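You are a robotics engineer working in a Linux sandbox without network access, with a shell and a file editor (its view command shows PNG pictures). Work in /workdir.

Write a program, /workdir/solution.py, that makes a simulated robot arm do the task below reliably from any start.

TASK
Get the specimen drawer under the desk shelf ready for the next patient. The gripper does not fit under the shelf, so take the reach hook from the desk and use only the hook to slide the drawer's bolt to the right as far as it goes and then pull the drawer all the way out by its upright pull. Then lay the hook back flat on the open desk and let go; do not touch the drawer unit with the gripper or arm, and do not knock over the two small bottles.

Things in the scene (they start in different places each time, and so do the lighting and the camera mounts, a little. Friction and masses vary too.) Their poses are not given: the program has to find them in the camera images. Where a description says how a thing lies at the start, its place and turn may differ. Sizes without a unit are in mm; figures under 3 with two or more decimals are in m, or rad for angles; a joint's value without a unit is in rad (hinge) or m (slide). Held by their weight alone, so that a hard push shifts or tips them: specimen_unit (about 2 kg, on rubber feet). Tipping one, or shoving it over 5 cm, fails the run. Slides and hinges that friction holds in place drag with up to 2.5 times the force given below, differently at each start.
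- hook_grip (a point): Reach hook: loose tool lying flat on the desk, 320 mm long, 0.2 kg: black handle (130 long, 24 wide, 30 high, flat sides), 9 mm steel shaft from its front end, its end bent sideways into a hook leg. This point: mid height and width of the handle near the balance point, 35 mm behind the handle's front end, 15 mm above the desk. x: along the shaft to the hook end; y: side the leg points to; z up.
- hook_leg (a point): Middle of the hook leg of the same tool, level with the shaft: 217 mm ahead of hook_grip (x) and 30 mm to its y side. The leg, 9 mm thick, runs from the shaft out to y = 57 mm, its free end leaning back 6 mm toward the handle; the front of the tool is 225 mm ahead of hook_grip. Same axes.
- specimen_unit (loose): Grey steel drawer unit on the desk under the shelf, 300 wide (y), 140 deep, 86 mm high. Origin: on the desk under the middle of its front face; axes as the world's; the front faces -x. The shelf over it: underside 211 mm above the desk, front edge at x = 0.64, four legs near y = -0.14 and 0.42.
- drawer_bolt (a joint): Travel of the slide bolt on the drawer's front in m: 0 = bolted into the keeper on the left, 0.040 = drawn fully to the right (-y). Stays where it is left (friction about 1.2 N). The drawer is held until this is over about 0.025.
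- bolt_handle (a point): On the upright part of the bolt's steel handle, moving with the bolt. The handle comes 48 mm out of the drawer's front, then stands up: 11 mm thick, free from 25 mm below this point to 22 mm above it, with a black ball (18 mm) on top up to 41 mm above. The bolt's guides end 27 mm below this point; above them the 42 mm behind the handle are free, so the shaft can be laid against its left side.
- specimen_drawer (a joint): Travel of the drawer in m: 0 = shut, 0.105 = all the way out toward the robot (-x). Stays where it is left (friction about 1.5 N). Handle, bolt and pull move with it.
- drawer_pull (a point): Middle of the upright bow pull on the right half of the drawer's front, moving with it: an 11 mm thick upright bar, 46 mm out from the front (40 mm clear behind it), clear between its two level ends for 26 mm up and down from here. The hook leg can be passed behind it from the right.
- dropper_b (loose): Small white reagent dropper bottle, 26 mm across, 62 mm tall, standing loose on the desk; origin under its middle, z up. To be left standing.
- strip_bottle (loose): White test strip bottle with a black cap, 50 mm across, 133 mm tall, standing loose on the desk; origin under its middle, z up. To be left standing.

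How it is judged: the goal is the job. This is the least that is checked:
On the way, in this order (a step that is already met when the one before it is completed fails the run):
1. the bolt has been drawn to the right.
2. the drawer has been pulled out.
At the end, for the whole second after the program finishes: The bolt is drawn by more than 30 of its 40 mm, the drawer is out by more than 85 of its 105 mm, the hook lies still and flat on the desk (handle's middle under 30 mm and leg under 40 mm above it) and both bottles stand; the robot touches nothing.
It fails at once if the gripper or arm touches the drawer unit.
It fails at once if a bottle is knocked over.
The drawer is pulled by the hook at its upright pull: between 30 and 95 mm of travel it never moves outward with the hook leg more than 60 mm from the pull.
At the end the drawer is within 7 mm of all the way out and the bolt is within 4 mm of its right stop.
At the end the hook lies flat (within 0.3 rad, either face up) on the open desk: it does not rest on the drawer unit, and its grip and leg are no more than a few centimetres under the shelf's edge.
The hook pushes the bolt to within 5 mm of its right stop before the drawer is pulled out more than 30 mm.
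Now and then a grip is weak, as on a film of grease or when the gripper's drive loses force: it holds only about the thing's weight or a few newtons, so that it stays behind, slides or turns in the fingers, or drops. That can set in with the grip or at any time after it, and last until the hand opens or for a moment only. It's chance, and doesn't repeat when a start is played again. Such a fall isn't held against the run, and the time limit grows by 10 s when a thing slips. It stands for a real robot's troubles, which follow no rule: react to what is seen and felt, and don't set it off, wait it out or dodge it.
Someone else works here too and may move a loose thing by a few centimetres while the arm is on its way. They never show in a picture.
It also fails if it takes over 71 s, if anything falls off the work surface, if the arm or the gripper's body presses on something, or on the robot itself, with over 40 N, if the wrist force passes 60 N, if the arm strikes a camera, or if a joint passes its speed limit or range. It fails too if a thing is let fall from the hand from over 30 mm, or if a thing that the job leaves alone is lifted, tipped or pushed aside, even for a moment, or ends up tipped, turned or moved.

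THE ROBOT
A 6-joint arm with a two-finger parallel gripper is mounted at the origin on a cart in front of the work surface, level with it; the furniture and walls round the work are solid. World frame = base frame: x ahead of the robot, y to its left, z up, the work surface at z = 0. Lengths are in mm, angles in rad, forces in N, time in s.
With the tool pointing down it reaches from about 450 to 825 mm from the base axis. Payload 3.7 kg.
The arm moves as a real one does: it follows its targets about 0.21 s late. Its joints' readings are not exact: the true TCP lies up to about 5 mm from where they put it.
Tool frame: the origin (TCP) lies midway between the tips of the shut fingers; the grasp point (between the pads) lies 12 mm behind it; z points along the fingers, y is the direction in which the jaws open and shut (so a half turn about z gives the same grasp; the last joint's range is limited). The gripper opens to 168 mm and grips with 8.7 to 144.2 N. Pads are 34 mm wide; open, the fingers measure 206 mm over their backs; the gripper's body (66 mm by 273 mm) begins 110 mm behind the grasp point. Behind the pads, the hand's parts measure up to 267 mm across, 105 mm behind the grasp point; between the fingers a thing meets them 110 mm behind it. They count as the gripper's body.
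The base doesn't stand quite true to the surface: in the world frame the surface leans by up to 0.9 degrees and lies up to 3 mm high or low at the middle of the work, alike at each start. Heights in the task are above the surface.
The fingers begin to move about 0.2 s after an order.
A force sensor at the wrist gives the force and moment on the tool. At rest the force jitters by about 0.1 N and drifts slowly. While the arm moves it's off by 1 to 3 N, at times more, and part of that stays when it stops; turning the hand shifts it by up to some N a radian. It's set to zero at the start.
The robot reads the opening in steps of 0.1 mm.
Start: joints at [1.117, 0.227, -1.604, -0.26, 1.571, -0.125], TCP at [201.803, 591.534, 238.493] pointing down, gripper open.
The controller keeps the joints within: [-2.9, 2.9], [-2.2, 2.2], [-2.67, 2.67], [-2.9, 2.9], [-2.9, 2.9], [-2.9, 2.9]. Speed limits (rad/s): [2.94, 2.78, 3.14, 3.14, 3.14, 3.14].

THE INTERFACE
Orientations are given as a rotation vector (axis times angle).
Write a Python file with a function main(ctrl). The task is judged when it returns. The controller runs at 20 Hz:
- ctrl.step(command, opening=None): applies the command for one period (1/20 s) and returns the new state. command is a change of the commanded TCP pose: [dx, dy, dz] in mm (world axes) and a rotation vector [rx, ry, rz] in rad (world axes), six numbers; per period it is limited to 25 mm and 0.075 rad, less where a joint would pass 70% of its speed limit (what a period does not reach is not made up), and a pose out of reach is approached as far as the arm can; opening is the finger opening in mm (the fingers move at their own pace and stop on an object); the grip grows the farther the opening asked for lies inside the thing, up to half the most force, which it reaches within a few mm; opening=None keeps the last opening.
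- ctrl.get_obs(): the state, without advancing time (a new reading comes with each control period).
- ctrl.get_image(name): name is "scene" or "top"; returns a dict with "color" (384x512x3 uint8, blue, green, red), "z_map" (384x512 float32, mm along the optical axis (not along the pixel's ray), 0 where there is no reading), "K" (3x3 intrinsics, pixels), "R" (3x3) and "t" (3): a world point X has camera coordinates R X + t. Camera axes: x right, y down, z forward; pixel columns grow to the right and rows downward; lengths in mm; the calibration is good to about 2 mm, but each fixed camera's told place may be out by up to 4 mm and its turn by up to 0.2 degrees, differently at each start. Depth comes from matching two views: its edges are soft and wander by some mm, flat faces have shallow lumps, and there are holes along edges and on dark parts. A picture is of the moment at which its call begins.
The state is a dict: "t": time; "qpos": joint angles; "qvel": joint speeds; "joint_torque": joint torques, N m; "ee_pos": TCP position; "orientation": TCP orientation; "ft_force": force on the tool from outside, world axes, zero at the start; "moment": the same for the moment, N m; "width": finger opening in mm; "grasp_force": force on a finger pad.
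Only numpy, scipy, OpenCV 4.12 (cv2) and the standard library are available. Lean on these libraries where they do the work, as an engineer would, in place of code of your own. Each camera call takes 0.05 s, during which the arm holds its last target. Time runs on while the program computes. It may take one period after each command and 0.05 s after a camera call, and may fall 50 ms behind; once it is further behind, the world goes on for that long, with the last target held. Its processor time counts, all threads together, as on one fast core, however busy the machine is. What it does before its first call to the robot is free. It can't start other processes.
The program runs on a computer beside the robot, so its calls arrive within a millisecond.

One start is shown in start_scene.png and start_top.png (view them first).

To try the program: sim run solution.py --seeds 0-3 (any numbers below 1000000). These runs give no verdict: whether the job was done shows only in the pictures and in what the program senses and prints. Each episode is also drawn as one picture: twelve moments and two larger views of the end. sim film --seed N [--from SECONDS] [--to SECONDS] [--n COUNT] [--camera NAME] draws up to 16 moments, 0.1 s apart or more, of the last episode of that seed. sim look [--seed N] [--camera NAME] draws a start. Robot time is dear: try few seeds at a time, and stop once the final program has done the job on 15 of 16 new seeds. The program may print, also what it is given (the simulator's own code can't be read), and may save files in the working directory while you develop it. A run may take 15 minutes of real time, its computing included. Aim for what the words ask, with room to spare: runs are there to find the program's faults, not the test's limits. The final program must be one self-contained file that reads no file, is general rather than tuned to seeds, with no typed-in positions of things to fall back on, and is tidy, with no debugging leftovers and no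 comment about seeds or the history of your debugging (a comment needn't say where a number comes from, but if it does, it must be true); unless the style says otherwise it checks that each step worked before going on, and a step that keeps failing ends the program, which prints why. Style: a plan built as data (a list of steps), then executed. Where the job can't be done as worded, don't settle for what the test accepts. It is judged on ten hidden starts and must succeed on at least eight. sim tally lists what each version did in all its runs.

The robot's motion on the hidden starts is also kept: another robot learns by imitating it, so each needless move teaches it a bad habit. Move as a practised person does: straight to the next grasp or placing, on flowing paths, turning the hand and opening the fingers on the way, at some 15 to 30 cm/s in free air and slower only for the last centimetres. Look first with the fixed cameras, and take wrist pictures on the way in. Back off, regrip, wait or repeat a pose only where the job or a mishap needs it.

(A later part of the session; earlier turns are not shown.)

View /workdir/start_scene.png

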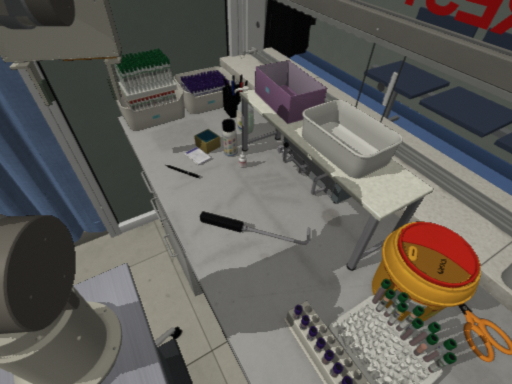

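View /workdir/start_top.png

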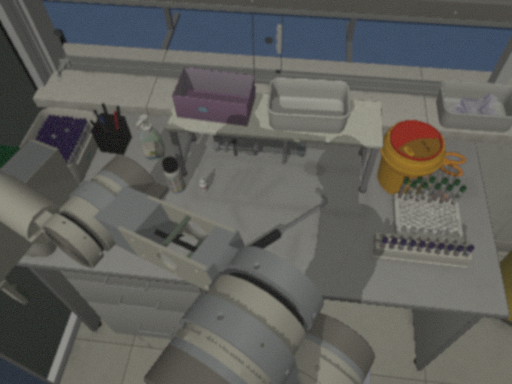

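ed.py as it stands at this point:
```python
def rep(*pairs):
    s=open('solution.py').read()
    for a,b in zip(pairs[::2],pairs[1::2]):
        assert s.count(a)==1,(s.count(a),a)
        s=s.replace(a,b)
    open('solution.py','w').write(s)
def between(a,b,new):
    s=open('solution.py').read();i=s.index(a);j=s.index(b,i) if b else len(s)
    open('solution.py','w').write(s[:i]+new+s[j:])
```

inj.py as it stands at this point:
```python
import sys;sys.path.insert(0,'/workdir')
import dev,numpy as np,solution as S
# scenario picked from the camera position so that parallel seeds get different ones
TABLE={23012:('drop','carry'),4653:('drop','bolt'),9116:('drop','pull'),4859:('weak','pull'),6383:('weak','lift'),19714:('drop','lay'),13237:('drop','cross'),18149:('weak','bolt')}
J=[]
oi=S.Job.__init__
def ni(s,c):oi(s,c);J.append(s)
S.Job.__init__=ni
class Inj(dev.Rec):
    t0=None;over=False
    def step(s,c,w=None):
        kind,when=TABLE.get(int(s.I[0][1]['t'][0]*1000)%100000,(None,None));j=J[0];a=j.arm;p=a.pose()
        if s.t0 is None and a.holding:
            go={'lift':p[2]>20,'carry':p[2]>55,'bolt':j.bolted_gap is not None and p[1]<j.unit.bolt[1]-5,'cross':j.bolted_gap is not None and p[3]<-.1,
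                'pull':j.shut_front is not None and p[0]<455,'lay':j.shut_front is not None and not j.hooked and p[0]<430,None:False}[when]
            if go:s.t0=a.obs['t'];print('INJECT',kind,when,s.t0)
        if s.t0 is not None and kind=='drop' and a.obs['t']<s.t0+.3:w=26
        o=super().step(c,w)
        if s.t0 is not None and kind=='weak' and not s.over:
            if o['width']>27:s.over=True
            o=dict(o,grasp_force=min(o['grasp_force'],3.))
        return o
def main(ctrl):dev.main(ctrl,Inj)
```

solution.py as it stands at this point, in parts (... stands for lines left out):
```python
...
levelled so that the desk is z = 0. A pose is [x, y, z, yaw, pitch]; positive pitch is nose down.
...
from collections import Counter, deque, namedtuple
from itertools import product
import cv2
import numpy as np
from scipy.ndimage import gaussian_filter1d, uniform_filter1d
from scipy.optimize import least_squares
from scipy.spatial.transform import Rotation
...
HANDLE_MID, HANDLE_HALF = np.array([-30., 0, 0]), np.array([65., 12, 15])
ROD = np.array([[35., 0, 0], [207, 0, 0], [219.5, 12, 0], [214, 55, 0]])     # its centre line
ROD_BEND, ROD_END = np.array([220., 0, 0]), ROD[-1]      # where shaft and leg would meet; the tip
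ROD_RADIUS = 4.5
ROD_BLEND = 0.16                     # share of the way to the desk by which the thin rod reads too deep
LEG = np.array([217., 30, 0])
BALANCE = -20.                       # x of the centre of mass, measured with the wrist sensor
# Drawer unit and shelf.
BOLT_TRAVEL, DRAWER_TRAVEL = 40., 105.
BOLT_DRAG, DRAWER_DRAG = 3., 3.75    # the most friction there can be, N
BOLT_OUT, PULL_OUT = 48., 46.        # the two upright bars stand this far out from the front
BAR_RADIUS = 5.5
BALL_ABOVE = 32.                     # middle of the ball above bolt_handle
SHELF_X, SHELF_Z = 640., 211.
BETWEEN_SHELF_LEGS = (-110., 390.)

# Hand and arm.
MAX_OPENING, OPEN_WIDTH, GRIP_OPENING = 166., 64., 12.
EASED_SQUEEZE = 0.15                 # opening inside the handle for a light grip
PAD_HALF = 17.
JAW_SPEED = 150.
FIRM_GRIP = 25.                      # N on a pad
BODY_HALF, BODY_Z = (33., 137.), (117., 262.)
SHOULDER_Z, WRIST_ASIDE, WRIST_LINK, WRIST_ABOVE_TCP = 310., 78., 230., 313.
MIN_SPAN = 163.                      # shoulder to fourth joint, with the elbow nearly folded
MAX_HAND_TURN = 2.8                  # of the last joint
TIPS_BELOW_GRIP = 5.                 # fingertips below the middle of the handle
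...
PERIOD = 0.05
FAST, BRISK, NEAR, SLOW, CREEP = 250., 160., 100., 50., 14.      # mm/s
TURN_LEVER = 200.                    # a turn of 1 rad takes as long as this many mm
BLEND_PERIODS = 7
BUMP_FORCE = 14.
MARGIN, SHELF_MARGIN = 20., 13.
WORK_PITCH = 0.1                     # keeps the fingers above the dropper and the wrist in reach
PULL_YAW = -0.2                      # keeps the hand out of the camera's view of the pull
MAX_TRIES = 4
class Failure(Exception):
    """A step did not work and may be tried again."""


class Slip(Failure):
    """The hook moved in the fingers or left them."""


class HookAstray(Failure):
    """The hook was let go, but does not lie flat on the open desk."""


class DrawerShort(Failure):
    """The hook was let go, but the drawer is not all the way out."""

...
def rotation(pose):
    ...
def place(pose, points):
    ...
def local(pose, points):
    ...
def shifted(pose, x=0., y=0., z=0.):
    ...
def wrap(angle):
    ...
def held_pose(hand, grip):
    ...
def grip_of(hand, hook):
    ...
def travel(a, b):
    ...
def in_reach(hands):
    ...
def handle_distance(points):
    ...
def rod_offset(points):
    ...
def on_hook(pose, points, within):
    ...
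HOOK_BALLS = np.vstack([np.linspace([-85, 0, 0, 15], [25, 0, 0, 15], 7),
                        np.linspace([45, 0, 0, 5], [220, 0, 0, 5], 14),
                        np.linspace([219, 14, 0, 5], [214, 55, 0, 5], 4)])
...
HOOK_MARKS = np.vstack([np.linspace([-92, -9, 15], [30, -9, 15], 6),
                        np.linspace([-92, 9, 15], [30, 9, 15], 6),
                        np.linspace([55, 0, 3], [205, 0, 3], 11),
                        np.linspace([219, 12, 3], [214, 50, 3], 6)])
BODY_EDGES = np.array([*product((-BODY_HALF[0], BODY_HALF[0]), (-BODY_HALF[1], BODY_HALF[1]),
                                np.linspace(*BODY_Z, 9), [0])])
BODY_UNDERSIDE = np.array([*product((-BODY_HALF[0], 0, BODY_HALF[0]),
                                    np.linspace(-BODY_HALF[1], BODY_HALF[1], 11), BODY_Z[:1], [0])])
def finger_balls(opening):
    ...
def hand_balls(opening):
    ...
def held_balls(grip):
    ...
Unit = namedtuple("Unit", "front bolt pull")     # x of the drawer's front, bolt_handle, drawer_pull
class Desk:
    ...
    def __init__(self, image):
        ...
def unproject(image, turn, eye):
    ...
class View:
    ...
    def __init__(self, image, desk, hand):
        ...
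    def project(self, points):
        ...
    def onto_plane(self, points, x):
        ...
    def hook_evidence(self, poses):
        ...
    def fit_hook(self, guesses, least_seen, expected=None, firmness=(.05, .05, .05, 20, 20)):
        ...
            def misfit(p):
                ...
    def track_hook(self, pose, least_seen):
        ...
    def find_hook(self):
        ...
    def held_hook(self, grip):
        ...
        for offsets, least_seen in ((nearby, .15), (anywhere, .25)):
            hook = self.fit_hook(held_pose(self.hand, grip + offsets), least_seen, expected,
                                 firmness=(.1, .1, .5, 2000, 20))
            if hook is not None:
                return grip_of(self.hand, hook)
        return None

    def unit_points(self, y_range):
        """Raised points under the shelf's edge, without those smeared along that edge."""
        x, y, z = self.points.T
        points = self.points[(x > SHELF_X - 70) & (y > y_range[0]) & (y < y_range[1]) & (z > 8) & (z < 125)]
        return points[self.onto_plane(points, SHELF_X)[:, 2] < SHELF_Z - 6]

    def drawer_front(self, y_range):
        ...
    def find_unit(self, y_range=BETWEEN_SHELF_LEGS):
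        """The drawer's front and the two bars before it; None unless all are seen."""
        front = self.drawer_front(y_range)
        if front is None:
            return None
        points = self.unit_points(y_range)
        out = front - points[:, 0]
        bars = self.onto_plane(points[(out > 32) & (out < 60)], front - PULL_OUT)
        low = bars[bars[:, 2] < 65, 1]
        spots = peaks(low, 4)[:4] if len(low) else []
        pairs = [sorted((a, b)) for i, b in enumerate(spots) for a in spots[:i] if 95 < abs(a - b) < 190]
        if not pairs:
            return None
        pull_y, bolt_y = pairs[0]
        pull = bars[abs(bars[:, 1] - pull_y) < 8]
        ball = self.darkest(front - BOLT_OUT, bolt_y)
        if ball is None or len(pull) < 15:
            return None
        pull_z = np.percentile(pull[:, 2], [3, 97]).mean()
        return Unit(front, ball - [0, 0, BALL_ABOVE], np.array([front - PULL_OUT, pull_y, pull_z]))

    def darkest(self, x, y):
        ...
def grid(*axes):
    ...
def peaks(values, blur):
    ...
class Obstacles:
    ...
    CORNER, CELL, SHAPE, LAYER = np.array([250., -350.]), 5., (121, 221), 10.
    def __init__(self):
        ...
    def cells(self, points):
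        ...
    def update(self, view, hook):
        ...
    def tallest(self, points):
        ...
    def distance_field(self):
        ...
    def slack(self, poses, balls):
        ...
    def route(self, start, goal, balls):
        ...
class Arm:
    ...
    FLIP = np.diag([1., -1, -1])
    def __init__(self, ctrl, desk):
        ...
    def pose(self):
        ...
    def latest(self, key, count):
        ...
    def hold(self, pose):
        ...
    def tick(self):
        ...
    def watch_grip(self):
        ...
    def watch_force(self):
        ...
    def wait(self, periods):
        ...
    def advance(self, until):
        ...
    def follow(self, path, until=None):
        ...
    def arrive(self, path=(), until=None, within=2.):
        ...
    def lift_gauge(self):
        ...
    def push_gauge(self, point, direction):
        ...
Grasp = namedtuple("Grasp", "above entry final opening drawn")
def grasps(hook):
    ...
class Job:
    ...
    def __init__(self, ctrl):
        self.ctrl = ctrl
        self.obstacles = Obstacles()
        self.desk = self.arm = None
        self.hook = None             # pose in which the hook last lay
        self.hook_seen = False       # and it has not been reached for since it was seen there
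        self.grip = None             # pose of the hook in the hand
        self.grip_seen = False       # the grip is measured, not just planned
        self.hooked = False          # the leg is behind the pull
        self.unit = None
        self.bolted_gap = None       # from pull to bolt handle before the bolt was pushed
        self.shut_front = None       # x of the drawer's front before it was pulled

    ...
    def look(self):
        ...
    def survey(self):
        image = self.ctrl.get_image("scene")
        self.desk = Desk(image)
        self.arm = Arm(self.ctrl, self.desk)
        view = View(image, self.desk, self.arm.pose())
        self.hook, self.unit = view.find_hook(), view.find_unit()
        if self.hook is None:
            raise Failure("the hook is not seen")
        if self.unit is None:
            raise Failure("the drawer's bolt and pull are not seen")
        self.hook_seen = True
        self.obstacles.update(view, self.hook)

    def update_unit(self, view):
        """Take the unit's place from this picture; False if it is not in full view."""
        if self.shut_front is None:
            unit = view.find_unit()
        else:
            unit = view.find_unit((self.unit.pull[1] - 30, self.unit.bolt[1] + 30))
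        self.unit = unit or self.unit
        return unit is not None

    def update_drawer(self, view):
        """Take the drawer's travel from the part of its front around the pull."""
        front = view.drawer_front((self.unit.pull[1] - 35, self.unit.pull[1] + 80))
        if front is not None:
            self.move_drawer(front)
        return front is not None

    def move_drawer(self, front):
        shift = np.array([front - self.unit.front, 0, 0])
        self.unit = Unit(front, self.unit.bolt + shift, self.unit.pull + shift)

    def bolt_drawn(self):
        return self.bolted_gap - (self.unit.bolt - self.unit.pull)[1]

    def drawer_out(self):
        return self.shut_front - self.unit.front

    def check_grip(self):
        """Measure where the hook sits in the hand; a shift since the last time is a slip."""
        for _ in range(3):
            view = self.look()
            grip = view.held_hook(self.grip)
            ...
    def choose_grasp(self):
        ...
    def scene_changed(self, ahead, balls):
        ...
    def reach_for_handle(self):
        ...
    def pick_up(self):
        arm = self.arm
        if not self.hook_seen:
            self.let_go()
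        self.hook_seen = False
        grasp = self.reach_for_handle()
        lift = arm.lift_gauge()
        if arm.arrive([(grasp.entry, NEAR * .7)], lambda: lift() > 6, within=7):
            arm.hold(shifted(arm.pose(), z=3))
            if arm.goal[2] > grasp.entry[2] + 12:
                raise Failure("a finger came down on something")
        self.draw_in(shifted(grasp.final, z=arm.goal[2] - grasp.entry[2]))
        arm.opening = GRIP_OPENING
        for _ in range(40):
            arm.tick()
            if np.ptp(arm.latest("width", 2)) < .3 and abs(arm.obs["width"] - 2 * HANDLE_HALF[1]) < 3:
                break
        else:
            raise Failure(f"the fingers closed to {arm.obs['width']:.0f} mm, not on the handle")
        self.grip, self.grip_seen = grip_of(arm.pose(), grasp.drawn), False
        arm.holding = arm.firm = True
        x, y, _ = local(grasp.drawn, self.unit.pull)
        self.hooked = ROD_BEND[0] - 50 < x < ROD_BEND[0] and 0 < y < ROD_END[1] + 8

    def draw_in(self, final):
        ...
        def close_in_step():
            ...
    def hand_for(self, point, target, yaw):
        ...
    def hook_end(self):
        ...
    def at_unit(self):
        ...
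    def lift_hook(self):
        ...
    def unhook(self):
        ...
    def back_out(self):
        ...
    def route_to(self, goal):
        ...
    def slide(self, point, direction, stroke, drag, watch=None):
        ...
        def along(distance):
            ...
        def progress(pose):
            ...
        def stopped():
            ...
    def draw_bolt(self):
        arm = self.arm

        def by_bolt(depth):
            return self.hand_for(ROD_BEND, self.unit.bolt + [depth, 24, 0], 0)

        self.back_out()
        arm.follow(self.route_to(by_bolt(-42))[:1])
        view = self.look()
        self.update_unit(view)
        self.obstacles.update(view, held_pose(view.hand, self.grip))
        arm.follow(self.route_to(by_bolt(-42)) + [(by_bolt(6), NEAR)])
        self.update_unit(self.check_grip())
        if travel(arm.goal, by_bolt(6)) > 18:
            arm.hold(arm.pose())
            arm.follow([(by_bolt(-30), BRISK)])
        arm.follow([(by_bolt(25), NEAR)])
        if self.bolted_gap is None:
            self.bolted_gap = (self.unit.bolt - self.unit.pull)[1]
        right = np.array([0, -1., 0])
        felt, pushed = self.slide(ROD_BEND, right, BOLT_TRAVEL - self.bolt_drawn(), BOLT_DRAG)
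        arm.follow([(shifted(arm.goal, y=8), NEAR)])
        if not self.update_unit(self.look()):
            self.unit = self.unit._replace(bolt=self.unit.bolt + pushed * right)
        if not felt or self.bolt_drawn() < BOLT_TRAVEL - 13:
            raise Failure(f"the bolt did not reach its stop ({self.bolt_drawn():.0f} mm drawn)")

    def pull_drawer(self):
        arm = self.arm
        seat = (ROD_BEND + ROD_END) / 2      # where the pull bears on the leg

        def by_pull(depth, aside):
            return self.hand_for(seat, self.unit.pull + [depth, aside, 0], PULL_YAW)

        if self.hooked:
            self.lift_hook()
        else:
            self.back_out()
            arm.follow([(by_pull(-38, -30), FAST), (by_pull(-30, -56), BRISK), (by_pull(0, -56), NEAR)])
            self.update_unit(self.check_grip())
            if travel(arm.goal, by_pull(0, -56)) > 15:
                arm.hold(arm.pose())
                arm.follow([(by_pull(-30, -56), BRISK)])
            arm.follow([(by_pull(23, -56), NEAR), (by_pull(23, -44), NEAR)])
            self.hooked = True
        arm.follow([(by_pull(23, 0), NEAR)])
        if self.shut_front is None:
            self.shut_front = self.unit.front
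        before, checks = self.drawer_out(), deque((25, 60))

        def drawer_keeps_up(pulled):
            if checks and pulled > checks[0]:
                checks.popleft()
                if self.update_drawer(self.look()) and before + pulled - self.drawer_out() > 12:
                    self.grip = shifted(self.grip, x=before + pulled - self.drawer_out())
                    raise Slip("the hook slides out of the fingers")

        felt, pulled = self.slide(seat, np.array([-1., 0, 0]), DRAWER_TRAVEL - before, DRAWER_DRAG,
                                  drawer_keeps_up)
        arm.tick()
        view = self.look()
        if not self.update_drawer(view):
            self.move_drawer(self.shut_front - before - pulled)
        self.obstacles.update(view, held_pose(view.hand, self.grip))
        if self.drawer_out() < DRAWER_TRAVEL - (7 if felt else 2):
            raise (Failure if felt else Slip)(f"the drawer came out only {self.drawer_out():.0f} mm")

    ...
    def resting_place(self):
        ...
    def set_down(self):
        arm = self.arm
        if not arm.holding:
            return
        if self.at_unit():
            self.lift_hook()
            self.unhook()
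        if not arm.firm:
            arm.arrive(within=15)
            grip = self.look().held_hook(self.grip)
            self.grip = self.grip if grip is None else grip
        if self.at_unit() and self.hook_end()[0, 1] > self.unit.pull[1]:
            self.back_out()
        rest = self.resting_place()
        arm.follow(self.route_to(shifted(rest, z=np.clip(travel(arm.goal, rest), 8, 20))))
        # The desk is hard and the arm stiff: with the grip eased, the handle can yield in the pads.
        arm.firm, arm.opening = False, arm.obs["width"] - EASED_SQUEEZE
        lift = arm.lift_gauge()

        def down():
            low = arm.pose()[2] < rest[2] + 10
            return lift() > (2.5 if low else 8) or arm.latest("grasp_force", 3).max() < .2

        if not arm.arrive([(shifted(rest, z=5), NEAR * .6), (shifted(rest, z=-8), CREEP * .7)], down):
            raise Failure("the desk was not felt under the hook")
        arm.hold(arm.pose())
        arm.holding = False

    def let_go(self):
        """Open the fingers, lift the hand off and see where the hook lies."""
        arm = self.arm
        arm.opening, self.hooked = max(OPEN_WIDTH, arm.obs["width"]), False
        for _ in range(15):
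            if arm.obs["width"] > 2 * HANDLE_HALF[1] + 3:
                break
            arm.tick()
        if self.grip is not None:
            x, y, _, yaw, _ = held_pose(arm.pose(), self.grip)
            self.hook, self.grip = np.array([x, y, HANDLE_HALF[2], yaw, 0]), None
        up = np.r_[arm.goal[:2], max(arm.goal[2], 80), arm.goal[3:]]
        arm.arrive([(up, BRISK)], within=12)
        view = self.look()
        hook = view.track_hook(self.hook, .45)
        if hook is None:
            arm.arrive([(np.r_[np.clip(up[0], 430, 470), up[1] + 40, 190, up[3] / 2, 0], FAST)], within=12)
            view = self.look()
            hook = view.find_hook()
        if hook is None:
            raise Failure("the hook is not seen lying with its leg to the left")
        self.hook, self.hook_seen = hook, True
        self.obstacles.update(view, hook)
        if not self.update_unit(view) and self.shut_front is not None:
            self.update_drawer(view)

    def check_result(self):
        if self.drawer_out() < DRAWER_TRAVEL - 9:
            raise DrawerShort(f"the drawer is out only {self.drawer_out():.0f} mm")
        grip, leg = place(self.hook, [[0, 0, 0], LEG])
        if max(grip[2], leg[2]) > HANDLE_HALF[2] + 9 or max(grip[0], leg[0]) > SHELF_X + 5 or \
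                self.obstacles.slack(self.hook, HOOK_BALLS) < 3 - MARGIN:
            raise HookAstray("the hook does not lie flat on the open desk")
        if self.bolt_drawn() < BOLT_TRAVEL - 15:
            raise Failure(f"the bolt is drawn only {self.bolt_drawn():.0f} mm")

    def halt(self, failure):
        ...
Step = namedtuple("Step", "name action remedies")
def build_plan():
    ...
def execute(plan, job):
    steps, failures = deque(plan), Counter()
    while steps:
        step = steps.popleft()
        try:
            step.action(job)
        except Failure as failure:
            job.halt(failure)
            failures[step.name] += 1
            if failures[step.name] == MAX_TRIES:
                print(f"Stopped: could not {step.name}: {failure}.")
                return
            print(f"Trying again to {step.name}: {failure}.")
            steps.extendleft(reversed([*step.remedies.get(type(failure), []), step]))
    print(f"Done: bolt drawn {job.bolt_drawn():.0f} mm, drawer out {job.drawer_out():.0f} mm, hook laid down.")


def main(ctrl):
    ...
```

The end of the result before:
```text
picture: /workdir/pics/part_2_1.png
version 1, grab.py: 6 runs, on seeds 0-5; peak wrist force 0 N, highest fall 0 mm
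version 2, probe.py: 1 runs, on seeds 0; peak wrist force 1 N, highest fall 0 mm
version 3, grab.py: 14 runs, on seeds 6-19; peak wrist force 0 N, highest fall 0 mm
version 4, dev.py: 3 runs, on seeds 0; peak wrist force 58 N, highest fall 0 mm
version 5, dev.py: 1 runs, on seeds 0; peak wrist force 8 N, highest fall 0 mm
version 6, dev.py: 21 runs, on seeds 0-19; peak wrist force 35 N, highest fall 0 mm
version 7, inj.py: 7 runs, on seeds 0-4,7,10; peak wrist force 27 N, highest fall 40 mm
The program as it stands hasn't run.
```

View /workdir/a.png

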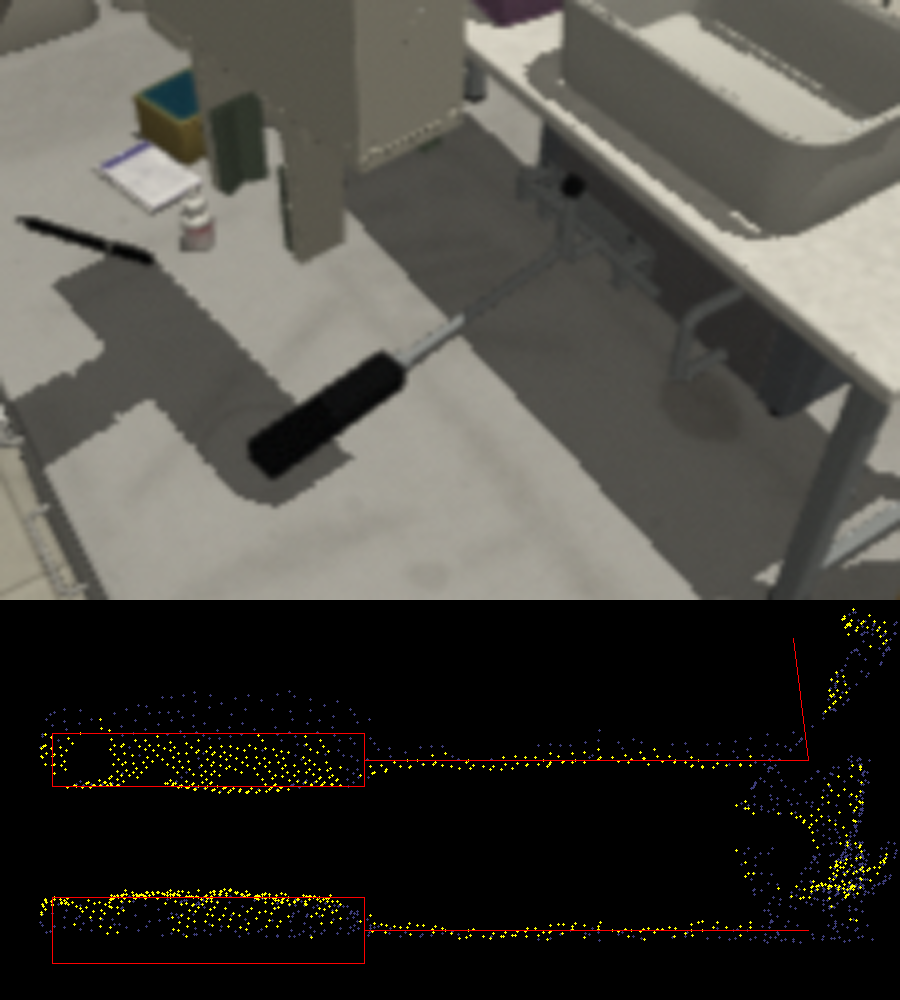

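```bash
cd /workdir; python3 - <<'E'
from ed import *
rep('BETWEEN_SHELF_LEGS = (-110., 390.)\n','UNDER_SHELF = (SHELF_X + BOLT_OUT, np.inf), (-110., 390.)    # x and y ranges, between its legs\n',
'''class HookAstray''','''class HookOnItsSide(Exception):
    """The hook has fallen so that it cannot be taken up ready for use."""


class HookAstray''')
between('    def unit_points','        out = front - points','''    def unit_points(self, x_range, y_range):
        """Raised points in a region, without those smeared along the shelf's edge."""
        low, high = np.transpose([x_range, y_range, (8, 125)])
        points = self.points[((self.points > low) & (self.points < high)).all(axis=1)]
        return points[self.onto_plane(points, SHELF_X)[:, 2] < SHELF_Z - 6]

    def drawer_front(self, x_range, y_range):
        """x of the drawer's front: the depth at which most upright surface is seen."""
        x, _, z = self.unit_points(x_range, y_range).T
        x = x[(z > 14) & (z < 75)]
        if len(x) < 40:
            return None
        x = x[abs(x - peaks(x, 2.5)[0]) < 6]
        return np.median(x) if len(x) >= 30 else None

    def find_unit(self, x_range, y_range):
        """The drawer's front and the two bars before it; None unless all are seen."""
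        front = self.drawer_front(x_range, y_range)
        if front is None:
            return None
        points = self.unit_points((front - 60, front - 32), y_range)
''')
rep('''        out = front - points[:, 0]
        bars = self.onto_plane(points[(out > 32) & (out < 60)], front - PULL_OUT)''','''        bars = self.onto_plane(points, front - PULL_OUT)''',
'view.find_hook(), view.find_unit()','view.find_hook(), view.find_unit(*UNDER_SHELF)')
between('    def update_unit','    def move_drawer','''    def update_unit(self, view):
        """Take the shut unit's place from this picture; False if it is not in full view."""
        unit = view.find_unit(*UNDER_SHELF) if self.shut_front is None else None
        self.unit = unit or self.unit
        return unit is not None

    def update_drawer(self, view):
        """Take the drawer's travel from the part of its front around the pull."""
        x, y = self.unit.front, self.unit.pull[1]
        front = view.drawer_front((self.shut_front - DRAWER_TRAVEL - 20, x + 45), (y - 35, y + 80))
        if front is not None:
            self.move_drawer(front)
        return front is not None

''')
between('    def bolt_drawn','    def drawer_out','''    def bolt_drawn(self):
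        """The bolt's travel since it was first pushed; the pull shows if the whole unit has moved."""
        unit_moved = self.unit.pull[1] - self.bolted.pull[1]
        return self.bolted.bolt[1] - self.unit.bolt[1] + (unit_moved if abs(unit_moved) > 9 else 0)

''')
rep("self.bolted_gap = None       # from pull to bolt handle before the bolt was pushed","self.bolted = None           # the unit before the bolt was pushed",
'''        if self.bolted_gap is None:
            self.bolted_gap = (self.unit.bolt - self.unit.pull)[1]
''','''        self.bolted = self.bolted or self.unit
''','''        if not self.update_unit(view) and self.shut_front is not None:
            self.update_drawer(view)
''','''        if self.shut_front is None:
            self.update_unit(view)
        else:
            self.update_drawer(view)
''','''        if self.bolt_drawn() < BOLT_TRAVEL - 15:
            raise Failure(f"the bolt is drawn only {self.bolt_drawn():.0f} mm")
''','','DRAWER_TRAVEL - 9:','DRAWER_TRAVEL - 8:',
'view.track_hook(self.hook, .45)','view.track_hook(self.hook, .3)',
'arm.obs["width"] - EASED_SQUEEZE','min(arm.obs["width"], 2 * HANDLE_HALF[1]) - EASED_SQUEEZE',
'''        else:
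            raise Failure(f"the fingers closed''','''        else:
            if abs(arm.obs["width"] - 2 * HANDLE_HALF[2]) < 1:
                raise HookOnItsSide("the hook lies on its side, and righting it is not provided for")
            raise Failure(f"the fingers closed''',
'''        except Failure as failure:
            job.halt''','''        except HookOnItsSide as reason:
            print(f"Stopped: could not {step.name}: {reason}.")
            return
        except Failure as failure:
            job.halt''',
'''    print(f"Done: bolt drawn {job.bolt_drawn():.0f} mm, drawer out {job.drawer_out():.0f} mm, hook laid down.")''',
'''    print(f"Done: bolt pushed {job.bolt_drawn():.0f} mm to its stop, drawer out {job.drawer_out():.0f} mm.")''')
E
sed -i 's/j.bolted_gap/j.bolted/g' inj.py; cat solution.py
```

```text
"""Unbolt and open the specimen drawer with the reach hook, then lay the hook down.

Lengths are in mm, angles in rad. Everything is worked out in the desk frame: the world frame
levelled so that the desk is z = 0. A pose is [x, y, z, yaw, pitch]; positive pitch is nose down.
The hand's pose is that of its TCP, with z up the fingers and the jaws opening along y.
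"""
from collections import Counter, deque, namedtuple
from itertools import product

import cv2
import numpy as np
from scipy.ndimage import gaussian_filter1d, uniform_filter1d
from scipy.optimize import least_squares
from scipy.spatial.transform import Rotation

cv2.setNumThreads(1)

# Hook, in its own frame (origin at hook_grip).
HANDLE_MID, HANDLE_HALF = np.array([-30., 0, 0]), np.array([65., 12, 15])
ROD = np.array([[35., 0, 0], [207, 0, 0], [219.5, 12, 0], [214, 55, 0]])     # its centre line
ROD_BEND, ROD_END = np.array([220., 0, 0]), ROD[-1]      # where shaft and leg would meet; the tip
ROD_RADIUS = 4.5
ROD_BLEND = 0.16                     # share of the way to the desk by which the thin rod reads too deep
LEG = np.array([217., 30, 0])
BALANCE = -20.                       # x of the centre of mass, measured with the wrist sensor

# Drawer unit and shelf.
BOLT_TRAVEL, DRAWER_TRAVEL = 40., 105.
BOLT_DRAG, DRAWER_DRAG = 3., 3.75    # the most friction there can be, N
BOLT_OUT, PULL_OUT = 48., 46.        # the two upright bars stand this far out from the front
BAR_RADIUS = 5.5
BALL_ABOVE = 32.                     # middle of the ball above bolt_handle
SHELF_X, SHELF_Z = 640., 211.
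UNDER_SHELF = (SHELF_X + BOLT_OUT, np.inf), (-110., 390.)    # x and y ranges, between its legs

# Hand and arm.
MAX_OPENING, OPEN_WIDTH, GRIP_OPENING = 166., 64., 12.
EASED_SQUEEZE = 0.15                 # opening inside the handle for a light grip
PAD_HALF = 17.
JAW_SPEED = 150.
FIRM_GRIP = 25.                      # N on a pad
BODY_HALF, BODY_Z = (33., 137.), (117., 262.)
SHOULDER_Z, WRIST_ASIDE, WRIST_LINK, WRIST_ABOVE_TCP = 310., 78., 230., 313.
MIN_SPAN = 163.                      # shoulder to fourth joint, with the elbow nearly folded
MAX_HAND_TURN = 2.8                  # of the last joint
TIPS_BELOW_GRIP = 5.                 # fingertips below the middle of the handle

# Motion.
PERIOD = 0.05
FAST, BRISK, NEAR, SLOW, CREEP = 250., 160., 100., 50., 14.      # mm/s
TURN_LEVER = 200.                    # a turn of 1 rad takes as long as this many mm
BLEND_PERIODS = 7
BUMP_FORCE = 14.
MARGIN, SHELF_MARGIN = 20., 13.
WORK_PITCH = 0.1                     # keeps the fingers above the dropper and the wrist in reach
PULL_YAW = -0.2                      # keeps the hand out of the camera's view of the pull
MAX_TRIES = 4


class Failure(Exception):
    """A step did not work and may be tried again."""


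class Slip(Failure):
    """The hook moved in the fingers or left them."""


class HookOnItsSide(Exception):
    """The hook has fallen so that it cannot be taken up ready for use."""


class HookAstray(Failure):
    """The hook was let go, but does not lie flat on the open desk."""


class DrawerShort(Failure):
    """The hook was let go, but the drawer is not all the way out."""


# ---------------------------------------------------------------- geometry

def rotation(pose):
    """Rotation matrix of a pose, or of each in an array of poses."""
    return Rotation.from_euler("ZY", np.asarray(pose)[..., 3:5]).as_matrix()


def place(pose, points):
    """Points given in the frame of a pose (or of each of several), in the desk frame."""
    pose = np.asarray(pose)
    return np.atleast_2d(points) @ np.swapaxes(rotation(pose), -1, -2) + pose[..., None, :3]


def local(pose, points):
    return (points - pose[:3]) @ rotation(pose)


def shifted(pose, x=0., y=0., z=0.):
    return pose + np.array([x, y, z, 0, 0])


def wrap(angle):
    return (angle + np.pi) % (2 * np.pi) - np.pi


def held_pose(hand, grip):
    """Pose of the hook, from the hand's pose and the hook's pose (or poses) in the hand."""
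    grip = np.asarray(grip)
    return np.concatenate([grip[..., :3] @ rotation(hand).T + hand[:3],
                           grip[..., 3:] + hand[3:]], axis=-1)


def grip_of(hand, hook):
    """Pose of the hook in the hand; the flat pads keep it in line with the hand."""
    return np.r_[local(hand, hook[:3]), 0, hook[4] - hand[4]]


def travel(a, b):
    """Length of a move, turns included."""
    return np.linalg.norm((b - a) * [1, 1, 1, TURN_LEVER, TURN_LEVER], axis=-1)


def in_reach(hands):
    """Whether the elbow and the last joint stay within their ranges at each pose."""
    axes = rotation(hands)
    wrist = hands[:, :3] + WRIST_ABOVE_TCP * axes[:, :, 2]
    base = np.arctan2(wrist[:, 1], wrist[:, 0]) - np.arcsin(WRIST_ASIDE / np.hypot(*wrist[:, :2].T))
    side = np.c_[-np.sin(base), np.cos(base), np.zeros_like(base)]
    link = np.cross(side, axes[:, :, 2])
    link /= np.linalg.norm(link, axis=1, keepdims=True)
    span = np.linalg.norm(wrist - WRIST_ASIDE * side - WRIST_LINK * link - [0, 0, SHOULDER_Z], axis=1)
    return (span > MIN_SPAN) & ((link * axes[:, :, 0]).sum(axis=1) > np.cos(MAX_HAND_TURN))


def handle_distance(points):
    """Signed distance from points in the hook's frame to the handle's surface."""
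    out = abs(points - HANDLE_MID) - HANDLE_HALF
    return np.linalg.norm(np.maximum(out, 0), axis=1) + np.minimum(out.max(axis=1), 0)


def rod_offset(points):
    """Vectors from the rod's centre line to points in the hook's frame."""
    spans = np.diff(ROD, axis=0)
    offsets = points[:, None] - ROD[:-1]
    offsets -= np.clip((offsets * spans).sum(-1) / (spans ** 2).sum(-1), 0, 1)[..., None] * spans
    return offsets[np.arange(len(points)), (offsets ** 2).sum(-1).argmin(axis=1)]


def on_hook(pose, points, within):
    """Which points lie within a distance of the handle, and which of the rod's centre line."""
    points = local(pose, points)
    handle, rod = np.zeros((2, len(points)), bool)
    near = (abs(points - [65, 22, 0]) < np.array([160, 35, 15]) + within).all(axis=1)
    handle[near] = handle_distance(points[near]) < within
    rod[near] = np.linalg.norm(rod_offset(points[near]), axis=1) < within
    return handle, rod & ~handle


# Bodies as spheres (x, y, z, radius), for clearance checks.
HOOK_BALLS = np.vstack([np.linspace([-85, 0, 0, 15], [25, 0, 0, 15], 7),
                        np.linspace([45, 0, 0, 5], [220, 0, 0, 5], 14),
                        np.linspace([219, 14, 0, 5], [214, 55, 0, 5], 4)])
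# Points on the hook's upper side, for comparing a pose with a depth image.
HOOK_MARKS = np.vstack([np.linspace([-92, -9, 15], [30, -9, 15], 6),
                        np.linspace([-92, 9, 15], [30, 9, 15], 6),
                        np.linspace([55, 0, 3], [205, 0, 3], 11),
                        np.linspace([219, 12, 3], [214, 50, 3], 6)])


BODY_EDGES = np.array([*product((-BODY_HALF[0], BODY_HALF[0]), (-BODY_HALF[1], BODY_HALF[1]),
                                np.linspace(*BODY_Z, 9), [0])])
BODY_UNDERSIDE = np.array([*product((-BODY_HALF[0], 0, BODY_HALF[0]),
                                    np.linspace(-BODY_HALF[1], BODY_HALF[1], 11), BODY_Z[:1], [0])])


def finger_balls(opening):
    return np.array([*product((-8, 8), (-opening / 2 - 9, opening / 2 + 9), (10, 35, 60, 90), [11])])


def hand_balls(opening):
    return np.vstack([BODY_EDGES, BODY_UNDERSIDE, finger_balls(opening)])


def held_balls(grip):
    hook = np.c_[place(grip, HOOK_BALLS[:, :3]), HOOK_BALLS[:, 3]]
    return np.vstack([hand_balls(2 * HANDLE_HALF[1]), hook])


# ---------------------------------------------------------------- perception

Unit = namedtuple("Unit", "front bolt pull")     # x of the drawer's front, bolt_handle, drawer_pull


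class Desk:
    """The desk's plane as one picture shows it: desk point = level @ world point + offset."""

    def __init__(self, image):
        points = unproject(image, image["R"].T, -image["R"].T @ image["t"])[::3, ::3].reshape(-1, 3)
        x, y, z = points.T
        self.edge = np.percentile(x[(x > 220) & (abs(y) < 200) & (abs(z) < 12)], 1)
        points = points[(x > 330) & (x < SHELF_X + 80) & (abs(y - 140) < 300) & (abs(z) < 20)]
        inliers = np.ones(len(points), bool)
        design = np.c_[points[:, :2], np.ones(len(points))]
        for limit in (8, 5, 4, 4):
            plane = np.linalg.lstsq(design[inliers], points[inliers, 2], rcond=None)[0]
            inliers = abs(design @ plane - points[:, 2]) < limit
        self.level = Rotation.align_vectors([0, 0, 1], [-plane[0], -plane[1], 1])[0].as_matrix()
        middle = points[inliers].mean(axis=0)
        self.offset = np.r_[middle[:2], 0] - self.level @ middle
        # The desk is within 3 mm of the robot's z = 0; the rest of what is seen is camera error.
        self.camera_error = middle[2] - np.clip(middle[2] / 2, -3, 3)


def unproject(image, turn, eye):
    """Each pixel's point, for a camera at `eye` whose axes are the columns of `turn`."""
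    depth, K = image["z_map"], image["K"]
    u = ((np.arange(depth.shape[1]) - K[0, 2]) / K[0, 0]).astype(np.float32)
    v = ((np.arange(depth.shape[0]) - K[1, 2]) / K[1, 1]).astype(np.float32)
    return cv2.transform(cv2.merge([depth * u, depth * v[:, None], depth]), np.c_[turn, eye])


class View:
    """One picture in the desk frame, with the hand's pose at that moment."""

    def __init__(self, image, desk, hand):
        self.hand, self.K = hand, image["K"]
        self.turn = desk.level @ image["R"].T
        self.eye = desk.offset - self.turn @ image["t"]
        self.grey = cv2.cvtColor(image["color"], cv2.COLOR_BGR2GRAY)
        self.cloud = unproject(image, self.turn, self.eye)
        kernel = np.ones((3, 3), np.uint8)
        valid = image["z_map"] > 0
        depth = np.where(valid, image["z_map"], np.float32(1e4))
        self.nearest = cv2.erode(depth, kernel)
        self.mask = valid & (cv2.inRange(self.cloud, (250, -350, -15), (850, 750, 200)) > 0)
        index = np.flatnonzero(self.mask)
        points = self.cloud.reshape(-1, 3)[index]
        in_hand = local(hand, points)
        on_hand = (abs(in_hand[:, 0]) < np.where(in_hand[:, 2] > 90, 60, 30)) & \
                  (abs(in_hand[:, 1]) < 160) & (in_hand[:, 2] > -20)
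        hidden = np.zeros(depth.shape, np.uint8)
        hidden.ravel()[index[on_hand]] = 1
        index, self.points = index[~on_hand], points[~on_hand]
        # Soft depth edges smear points between a thing and what lies behind it.
        self.crisp = (depth - self.nearest).ravel()[index] < 6
        self.smooth = (cv2.dilate(depth, kernel) - self.nearest).ravel()[index] < 30
        self.nearest[cv2.dilate(hidden, kernel) > 0] = 0

    def project(self, points):
        """Pixel columns, rows and depths of points."""
        camera = (points - self.eye) @ self.turn
        depth = camera[..., 2]
        return (camera[..., 0] / depth * self.K[0, 0] + self.K[0, 2],
                camera[..., 1] / depth * self.K[1, 1] + self.K[1, 2], depth)

    def onto_plane(self, points, x):
        """Points slid along their lines of sight to the upright plane at x."""
        return self.eye + (points - self.eye) * (x - self.eye[0]) / (points[:, :1] - self.eye[0])

    def hook_evidence(self, poses):
        """For each pose: the shares of the hook that the picture confirms and contradicts,
        and a score for the match."""
        marks = place(poses, HOOK_MARKS)
        u, v, depth = self.project(marks)
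        blend = ROD_BLEND * (HOOK_MARKS[:, 0] > ROD[0, 0]) * depth * marks[..., 2] / (self.eye[2] - marks[..., 2])
        rows, columns = self.nearest.shape
        gap = self.nearest[np.clip(v + .5, 0, rows - 1).astype(int),
                           np.clip(u + .5, 0, columns - 1).astype(int)] - depth - blend
        gap[marks[..., 2] < 12] = 100
        confirmed, contradicted = abs(gap) < 14, (gap >= np.maximum(14, 10 + blend)) & (gap < 5e3)
        score = np.maximum(1 - (gap / 16) ** 2, 0) - contradicted
        return confirmed.mean(axis=-1), contradicted.mean(axis=-1), score.mean(axis=-1)

    def fit_hook(self, guesses, least_seen, expected=None, firmness=(.05, .05, .05, 20, 20)):
        """Refine the best of the guessed poses; None if too little of the hook is seen there."""
        score = self.hook_evidence(guesses)[2]
        if expected is not None:
            score -= travel(guesses, expected) / 1000
        pose = start = guesses[np.argmax(score)]
        points = self.points[self.crisp & (self.points[:, 2] > 10)]
        points = points[np.logical_or(*on_hook(pose, points, 40))]
        sight = points - self.eye
        sight /= np.linalg.norm(sight, axis=1, keepdims=True)
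        too_deep = ROD_BLEND / (1 - ROD_BLEND) * points[:, 2:] / -sight[:, 2:]
        centres = points + sight * (ROD_RADIUS - too_deep)
        for gate in (14, 9):
            handle = points[on_hook(pose, points, gate)[0]][::4]
            rod = centres[on_hook(pose, centres, gate)[1]]
            if len(rod) + len(handle) < 15:
                return None

            def misfit(p):
                inside = local(p, np.vstack([handle, rod]))
                return np.r_[handle_distance(inside[:len(handle)]),
                             rod_offset(inside[len(handle):]).ravel(), (p - start) * firmness]

            pose = least_squares(misfit, pose, loss="soft_l1", f_scale=4,
                                 x_scale=[1, 1, 1, .01, .01], max_nfev=5, ftol=3e-3).x
        confirmed, contradicted, _ = self.hook_evidence(pose)
        return pose if confirmed > least_seen and contradicted < .22 else None

    def track_hook(self, pose, least_seen):
        """The hook, lying at or within a few centimetres of where it was."""
        shifts = np.arange(-49, 50, 7)
        return self.fit_hook(pose + grid(shifts, shifts, [0], np.arange(-.3, .31, .05), [0]), least_seen, pose)

    def find_hook(self):
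        """The hook, wherever it lies: dark, handle-sized blobs are tried both ways round."""
        height = self.cloud[..., 2]
        desk_grey = np.percentile(self.grey[self.mask & (abs(height) < 5)], 75)
        dark = self.mask & (height > 17) & (height < 75) & (self.grey < .42 * desk_grey)
        count, labels, stats, _ = cv2.connectedComponentsWithStats(dark.astype(np.uint8))
        guesses = []
        for label in range(1, count):
            if stats[label, cv2.CC_STAT_AREA] < 60:
                continue
            blob = self.cloud[labels == label]
            middle, sides, angle = cv2.minAreaRect(blob[:, :2].copy())
            if not (70 < max(sides) < 165 and min(sides) < 55):
                continue
            axis = np.radians(angle) + (np.pi / 2 if sides[1] > sides[0] else 0)
            height = np.percentile(blob[:, 2], 80) - HANDLE_HALF[2]
            for yaw in (axis, axis + np.pi):
                offsets = grid(np.arange(6, 55, 8), (-6, 0, 6), [0], np.arange(-.15, .16, .03),
                               np.arange(-.2, .01, .05))
                guesses.append(held_pose(np.r_[middle, height, wrap(yaw), 0], offsets))
< truncated lines 326-752 >
...r _ in range(MAX_TRIES):
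            grasp = self.choose_grasp()
            arm.opening, balls = grasp.opening, hand_balls(grasp.opening)
            via, above = self.obstacles.route(arm.goal, grasp.above, balls)
            lower = (above + grasp.entry) / 2
            for pose, speed, ahead in ((via, FAST, above), (above, FAST, lower), (lower, NEAR, grasp.entry)):
                worth_a_look = travel(arm.goal, pose) > 20
                arm.follow([(pose, speed)])
                if worth_a_look and self.scene_changed(ahead, balls):
                    arm.goal = shifted(arm.goal, z=max(0, above[2] - arm.goal[2]))
                    break
            else:
                return grasp
        raise Failure("the scene keeps changing")

    def pick_up(self):
        arm = self.arm
        if not self.hook_seen:
            self.let_go()
        self.hook_seen = False
        grasp = self.reach_for_handle()
        lift = arm.lift_gauge()
        if arm.arrive([(grasp.entry, NEAR * .7)], lambda: lift() > 6, within=7):
            arm.hold(shifted(arm.pose(), z=3))
            if arm.goal[2] > grasp.entry[2] + 12:
                raise Failure("a finger came down on something")
        self.draw_in(shifted(grasp.final, z=arm.goal[2] - grasp.entry[2]))
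        arm.opening = GRIP_OPENING
        for _ in range(40):
            arm.tick()
            if np.ptp(arm.latest("width", 2)) < .3 and abs(arm.obs["width"] - 2 * HANDLE_HALF[1]) < 3:
                break
        else:
            if abs(arm.obs["width"] - 2 * HANDLE_HALF[2]) < 1:
                raise HookOnItsSide("the hook lies on its side, and righting it is not provided for")
            raise Failure(f"the fingers closed to {arm.obs['width']:.0f} mm, not on the handle")
        self.grip, self.grip_seen = grip_of(arm.pose(), grasp.drawn), False
        arm.holding = arm.firm = True
        x, y, _ = local(grasp.drawn, self.unit.pull)
        self.hooked = ROD_BEND[0] - 50 < x < ROD_BEND[0] and 0 < y < ROD_END[1] + 8

    def draw_in(self, final):
        """Move to the final grasp pose with the jaws closing in step."""
        arm = self.arm
        length, wide, narrow = travel(arm.goal, final), arm.opening, 36

        def close_in_step():
            arm.opening = np.interp(travel(arm.target, final), [0, length], [narrow, wide])

        if length > 3:
            arm.follow([(final, min(BRISK, length * JAW_SPEED / (wide - narrow)))], close_in_step)

    # -- working with the hook

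    def hand_for(self, point, target, yaw):
        """The hand pose that brings a point of the held hook to a target."""
        hand = np.array([0, 0, 0, yaw, max(WORK_PITCH, -self.grip[4])])
        return shifted(hand, *(target - place(hand, place(self.grip, point))[0]))

    def hook_end(self):
        """The hook's bend and tip at the hand's present goal."""
        return place(held_pose(self.arm.goal, self.grip), [ROD_BEND, ROD_END])

    def at_unit(self):
        return self.hooked or self.hook_end()[:, 0].max() > self.unit.pull[0] - 15

    def lift_hook(self):
        """Lift the hook off the desk, or off the part of the unit that it has fallen on."""
        bend, unit = self.hook_end()[0], self.unit
        by_bolt = self.at_unit() and not self.hooked and bend[1] > unit.pull[1]
        rise = (unit.bolt[2] if by_bolt else unit.pull[2] - 8) - bend[2]
        if rise > 6:
            self.arm.follow([(shifted(self.arm.goal, z=rise), BRISK)])

    def unhook(self):
        """Take the leg out from behind the pull, to the right."""
        if self.hooked:
            here = self.arm.goal
            aside = self.unit.pull[1] - BAR_RADIUS - 20 - self.hook_end()[1, 1]
            self.arm.follow([(shifted(here, x=5, y=-3), NEAR), (shifted(here, x=6, y=aside), BRISK)])
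            self.hooked = False

    def back_out(self):
        """Bring the hook's end into the free air in front of both bars."""
        self.lift_hook()
        self.unhook()
        if self.at_unit():
            back = self.unit.bolt[0] - 32 - self.hook_end()[:, 0].max()
            self.arm.follow([(shifted(self.arm.goal, x=back), BRISK)])

    def route_to(self, goal):
        return [(pose, FAST) for pose in self.obstacles.route(self.arm.goal, goal, held_balls(self.grip))]

    def slide(self, point, direction, stroke, drag, watch=None):
        """Push a slide along with a point of the hook: was its stop felt, and after how far?

        The unit itself gives way at little more than a slide's friction, so the stop is expected
        a stroke from the first touch, crept up to, and known by a rise over the sliding force.
        """
        arm, start = self.arm, self.arm.goal
        push = arm.push_gauge(place(self.grip, point)[0], direction)
        sliding = []

        def along(distance):
            return shifted(start, *(distance * direction))

        def progress(pose):
            return (pose - start)[:3] @ direction

        def stopped():
            force = push()
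            if force > drag + 1.4 or (len(sliding) > 3 and force > np.median(sliding[-12:]) + 1.3):
                return True
            sliding.append(force)
            if watch:
                watch(progress(arm.pose()) - touch)
            return False

        if not arm.arrive([(along(40), SLOW if stroke > 30 else CREEP * 1.5)], lambda: push() > .6):
            raise Failure("the hook met nothing")
        touch = progress(arm.pose()) - 1
        nearly = max(touch + stroke - 12, progress(arm.goal))
        felt = arm.arrive([(along(nearly), NEAR if stroke > 60 else SLOW),
                           (along(max(touch + stroke + 6, nearly)), CREEP)], stopped)
        arm.hold(shifted(arm.pose(), *-direction))
        return felt, progress(arm.pose()) - touch

    def draw_bolt(self):
        arm = self.arm

        def by_bolt(depth):
            return self.hand_for(ROD_BEND, self.unit.bolt + [depth, 24, 0], 0)

        self.back_out()
        arm.follow(self.route_to(by_bolt(-42))[:1])
        view = self.look()
        self.update_unit(view)
        self.obstacles.update(view, held_pose(view.hand, self.grip))
        arm.follow(self.route_to(by_bolt(-42)) + [(by_bolt(6), NEAR)])
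        self.update_unit(self.check_grip())
        if travel(arm.goal, by_bolt(6)) > 18:
            arm.hold(arm.pose())
            arm.follow([(by_bolt(-30), BRISK)])
        arm.follow([(by_bolt(25), NEAR)])
        self.bolted = self.bolted or self.unit
        right = np.array([0, -1., 0])
        felt, pushed = self.slide(ROD_BEND, right, BOLT_TRAVEL - self.bolt_drawn(), BOLT_DRAG)
        arm.follow([(shifted(arm.goal, y=8), NEAR)])
        if not self.update_unit(self.look()):
            self.unit = self.unit._replace(bolt=self.unit.bolt + pushed * right)
        if not felt or self.bolt_drawn() < BOLT_TRAVEL - 13:
            raise Failure(f"the bolt did not reach its stop ({self.bolt_drawn():.0f} mm drawn)")

    def pull_drawer(self):
        arm = self.arm
        seat = (ROD_BEND + ROD_END) / 2      # where the pull bears on the leg

        def by_pull(depth, aside):
            return self.hand_for(seat, self.unit.pull + [depth, aside, 0], PULL_YAW)

        if self.hooked:
            self.lift_hook()
        else:
            self.back_out()
            arm.follow([(by_pull(-38, -30), FAST), (by_pull(-30, -56), BRISK), (by_pull(0, -56), NEAR)])
            self.update_unit(self.check_grip())
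            if travel(arm.goal, by_pull(0, -56)) > 15:
                arm.hold(arm.pose())
                arm.follow([(by_pull(-30, -56), BRISK)])
            arm.follow([(by_pull(23, -56), NEAR), (by_pull(23, -44), NEAR)])
            self.hooked = True
        arm.follow([(by_pull(23, 0), NEAR)])
        if self.shut_front is None:
            self.shut_front = self.unit.front
        before, checks = self.drawer_out(), deque((25, 60))

        def drawer_keeps_up(pulled):
            if checks and pulled > checks[0]:
                checks.popleft()
                if self.update_drawer(self.look()) and before + pulled - self.drawer_out() > 12:
                    self.grip = shifted(self.grip, x=before + pulled - self.drawer_out())
                    raise Slip("the hook slides out of the fingers")

        felt, pulled = self.slide(seat, np.array([-1., 0, 0]), DRAWER_TRAVEL - before, DRAWER_DRAG,
                                  drawer_keeps_up)
        arm.tick()
        view = self.look()
        if not self.update_drawer(view):
            self.move_drawer(self.shut_front - before - pulled)
        self.obstacles.update(view, held_pose(view.hand, self.grip))
        if self.drawer_out() < DRAWER_TRAVEL - (7 if felt else 2):
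            raise (Failure if felt else Slip)(f"the drawer came out only {self.drawer_out():.0f} mm")

    # -- laying the hook down

    def resting_place(self):
        """The nearest hand pose that lays the hook flat on free desk, out from under the shelf."""
        here = self.arm.goal
        pitch = np.clip(-self.grip[4], 0, .25)
        in_pads = local(self.grip, np.zeros(3))
        level = np.r_[-rotation([0, 0, 0, 0, -pitch]) @ in_pads, 0, -pitch]
        hands = np.r_[here[:2], HANDLE_HALF[2] + in_pads[2], here[3], pitch] + \
            grid(np.arange(-90, 61, 15), np.arange(-160, 121, 20), [0], np.arange(-1.2, 1.21, .12), [0])
        ends = place(hands, place(level, [ROD_BEND, ROD_END, HANDLE_MID - [HANDLE_HALF[0], 0, 0]]))[..., 0]
        hands = hands[in_reach(hands) & (ends.max(axis=1) < SHELF_X - 20) & (ends.min(axis=1) > self.desk.edge + 10)]
        hands = hands[np.argsort(travel(here, hands) + np.maximum(-hands[:, 1], 0))]     # keep in view
        balls = np.vstack([held_balls(level), finger_balls(OPEN_WIDTH)])
        for batch in np.array_split(hands, len(hands) // 60 + 1):
            free = batch[self.obstacles.slack(batch, balls) > 8]
            if len(free):
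                return free[0]
        raise Failure("there is no free place for the hook")

    def set_down(self):
        arm = self.arm
        if not arm.holding:
            return
        if self.at_unit():
            self.lift_hook()
            self.unhook()
        if not arm.firm:
            arm.arrive(within=15)
            grip = self.look().held_hook(self.grip)
            self.grip = self.grip if grip is None else grip
        if self.at_unit() and self.hook_end()[0, 1] > self.unit.pull[1]:
            self.back_out()
        rest = self.resting_place()
        arm.follow(self.route_to(shifted(rest, z=np.clip(travel(arm.goal, rest), 8, 20))))
        # The desk is hard and the arm stiff: with the grip eased, the handle can yield in the pads.
        arm.firm, arm.opening = False, min(arm.obs["width"], 2 * HANDLE_HALF[1]) - EASED_SQUEEZE
        lift = arm.lift_gauge()

        def down():
            low = arm.pose()[2] < rest[2] + 10
            return lift() > (2.5 if low else 8) or arm.latest("grasp_force", 3).max() < .2

        if not arm.arrive([(shifted(rest, z=5), NEAR * .6), (shifted(rest, z=-8), CREEP * .7)], down):
            raise Failure("the desk was not felt under the hook")
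        arm.hold(arm.pose())
        arm.holding = False

    def let_go(self):
        """Open the fingers, lift the hand off and see where the hook lies."""
        arm = self.arm
        arm.opening, self.hooked = max(OPEN_WIDTH, arm.obs["width"]), False
        for _ in range(15):
            if arm.obs["width"] > 2 * HANDLE_HALF[1] + 3:
                break
            arm.tick()
        if self.grip is not None:
            x, y, _, yaw, _ = held_pose(arm.pose(), self.grip)
            self.hook, self.grip = np.array([x, y, HANDLE_HALF[2], yaw, 0]), None
        up = np.r_[arm.goal[:2], max(arm.goal[2], 80), arm.goal[3:]]
        arm.arrive([(up, BRISK)], within=12)
        view = self.look()
        hook = view.track_hook(self.hook, .3)
        if hook is None:
            arm.arrive([(np.r_[np.clip(up[0], 430, 470), up[1] + 40, 190, up[3] / 2, 0], FAST)], within=12)
            view = self.look()
            hook = view.find_hook()
        if hook is None:
            raise Failure("the hook is not seen lying with its leg to the left")
        self.hook, self.hook_seen = hook, True
        self.obstacles.update(view, hook)
        if self.shut_front is None:
            self.update_unit(view)
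        else:
            self.update_drawer(view)

    def check_result(self):
        if self.drawer_out() < DRAWER_TRAVEL - 8:
            raise DrawerShort(f"the drawer is out only {self.drawer_out():.0f} mm")
        grip, leg = place(self.hook, [[0, 0, 0], LEG])
        if max(grip[2], leg[2]) > HANDLE_HALF[2] + 9 or max(grip[0], leg[0]) > SHELF_X + 5 or \
                self.obstacles.slack(self.hook, HOOK_BALLS) < 3 - MARGIN:
            raise HookAstray("the hook does not lie flat on the open desk")

    def halt(self, failure):
        """Stop where a step went wrong."""
        if self.arm is not None:
            self.arm.hold(self.arm.target)
            self.arm.firm = self.arm.firm and not isinstance(failure, Slip)


# ---------------------------------------------------------------- the plan

# Each action checks its own result. When it fails, the steps listed for that kind of failure
# are carried out, and then the step is tried again.
Step = namedtuple("Step", "name action remedies")


def build_plan():
    pick_up = Step("pick up the hook", Job.pick_up, {})
    set_down = Step("lay the hook down", Job.set_down, {})
    let_go = Step("let go of the hook", Job.let_go, {})
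    regrip = {Slip: [set_down, let_go, pick_up]}
    pull_drawer = Step("pull the drawer out", Job.pull_drawer, regrip)
    return [
        Step("find the hook and the drawer", Job.survey, {}),
        pick_up,
        Step("draw the bolt", Job.draw_bolt, regrip),
        pull_drawer,
        set_down,
        let_go,
        Step("check the result", Job.check_result, {HookAstray: [pick_up, set_down, let_go],
                                                    DrawerShort: [pick_up, pull_drawer, set_down, let_go]}),
    ]


def execute(plan, job):
    steps, failures = deque(plan), Counter()
    while steps:
        step = steps.popleft()
        try:
            step.action(job)
        except HookOnItsSide as reason:
            print(f"Stopped: could not {step.name}: {reason}.")
            return
        except Failure as failure:
            job.halt(failure)
            failures[step.name] += 1
            if failures[step.name] == MAX_TRIES:
                print(f"Stopped: could not {step.name}: {failure}.")
                return
            print(f"Trying again to {step.name}: {failure}.")
            steps.extendleft(reversed([*step.remedies.get(type(failure), []), step]))
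    print(f"Done: bolt pushed {job.bolt_drawn():.0f} mm to its stop, drawer out {job.drawer_out():.0f} mm.")


def main(ctrl):
    execute(build_plan(), Job(ctrl))
```

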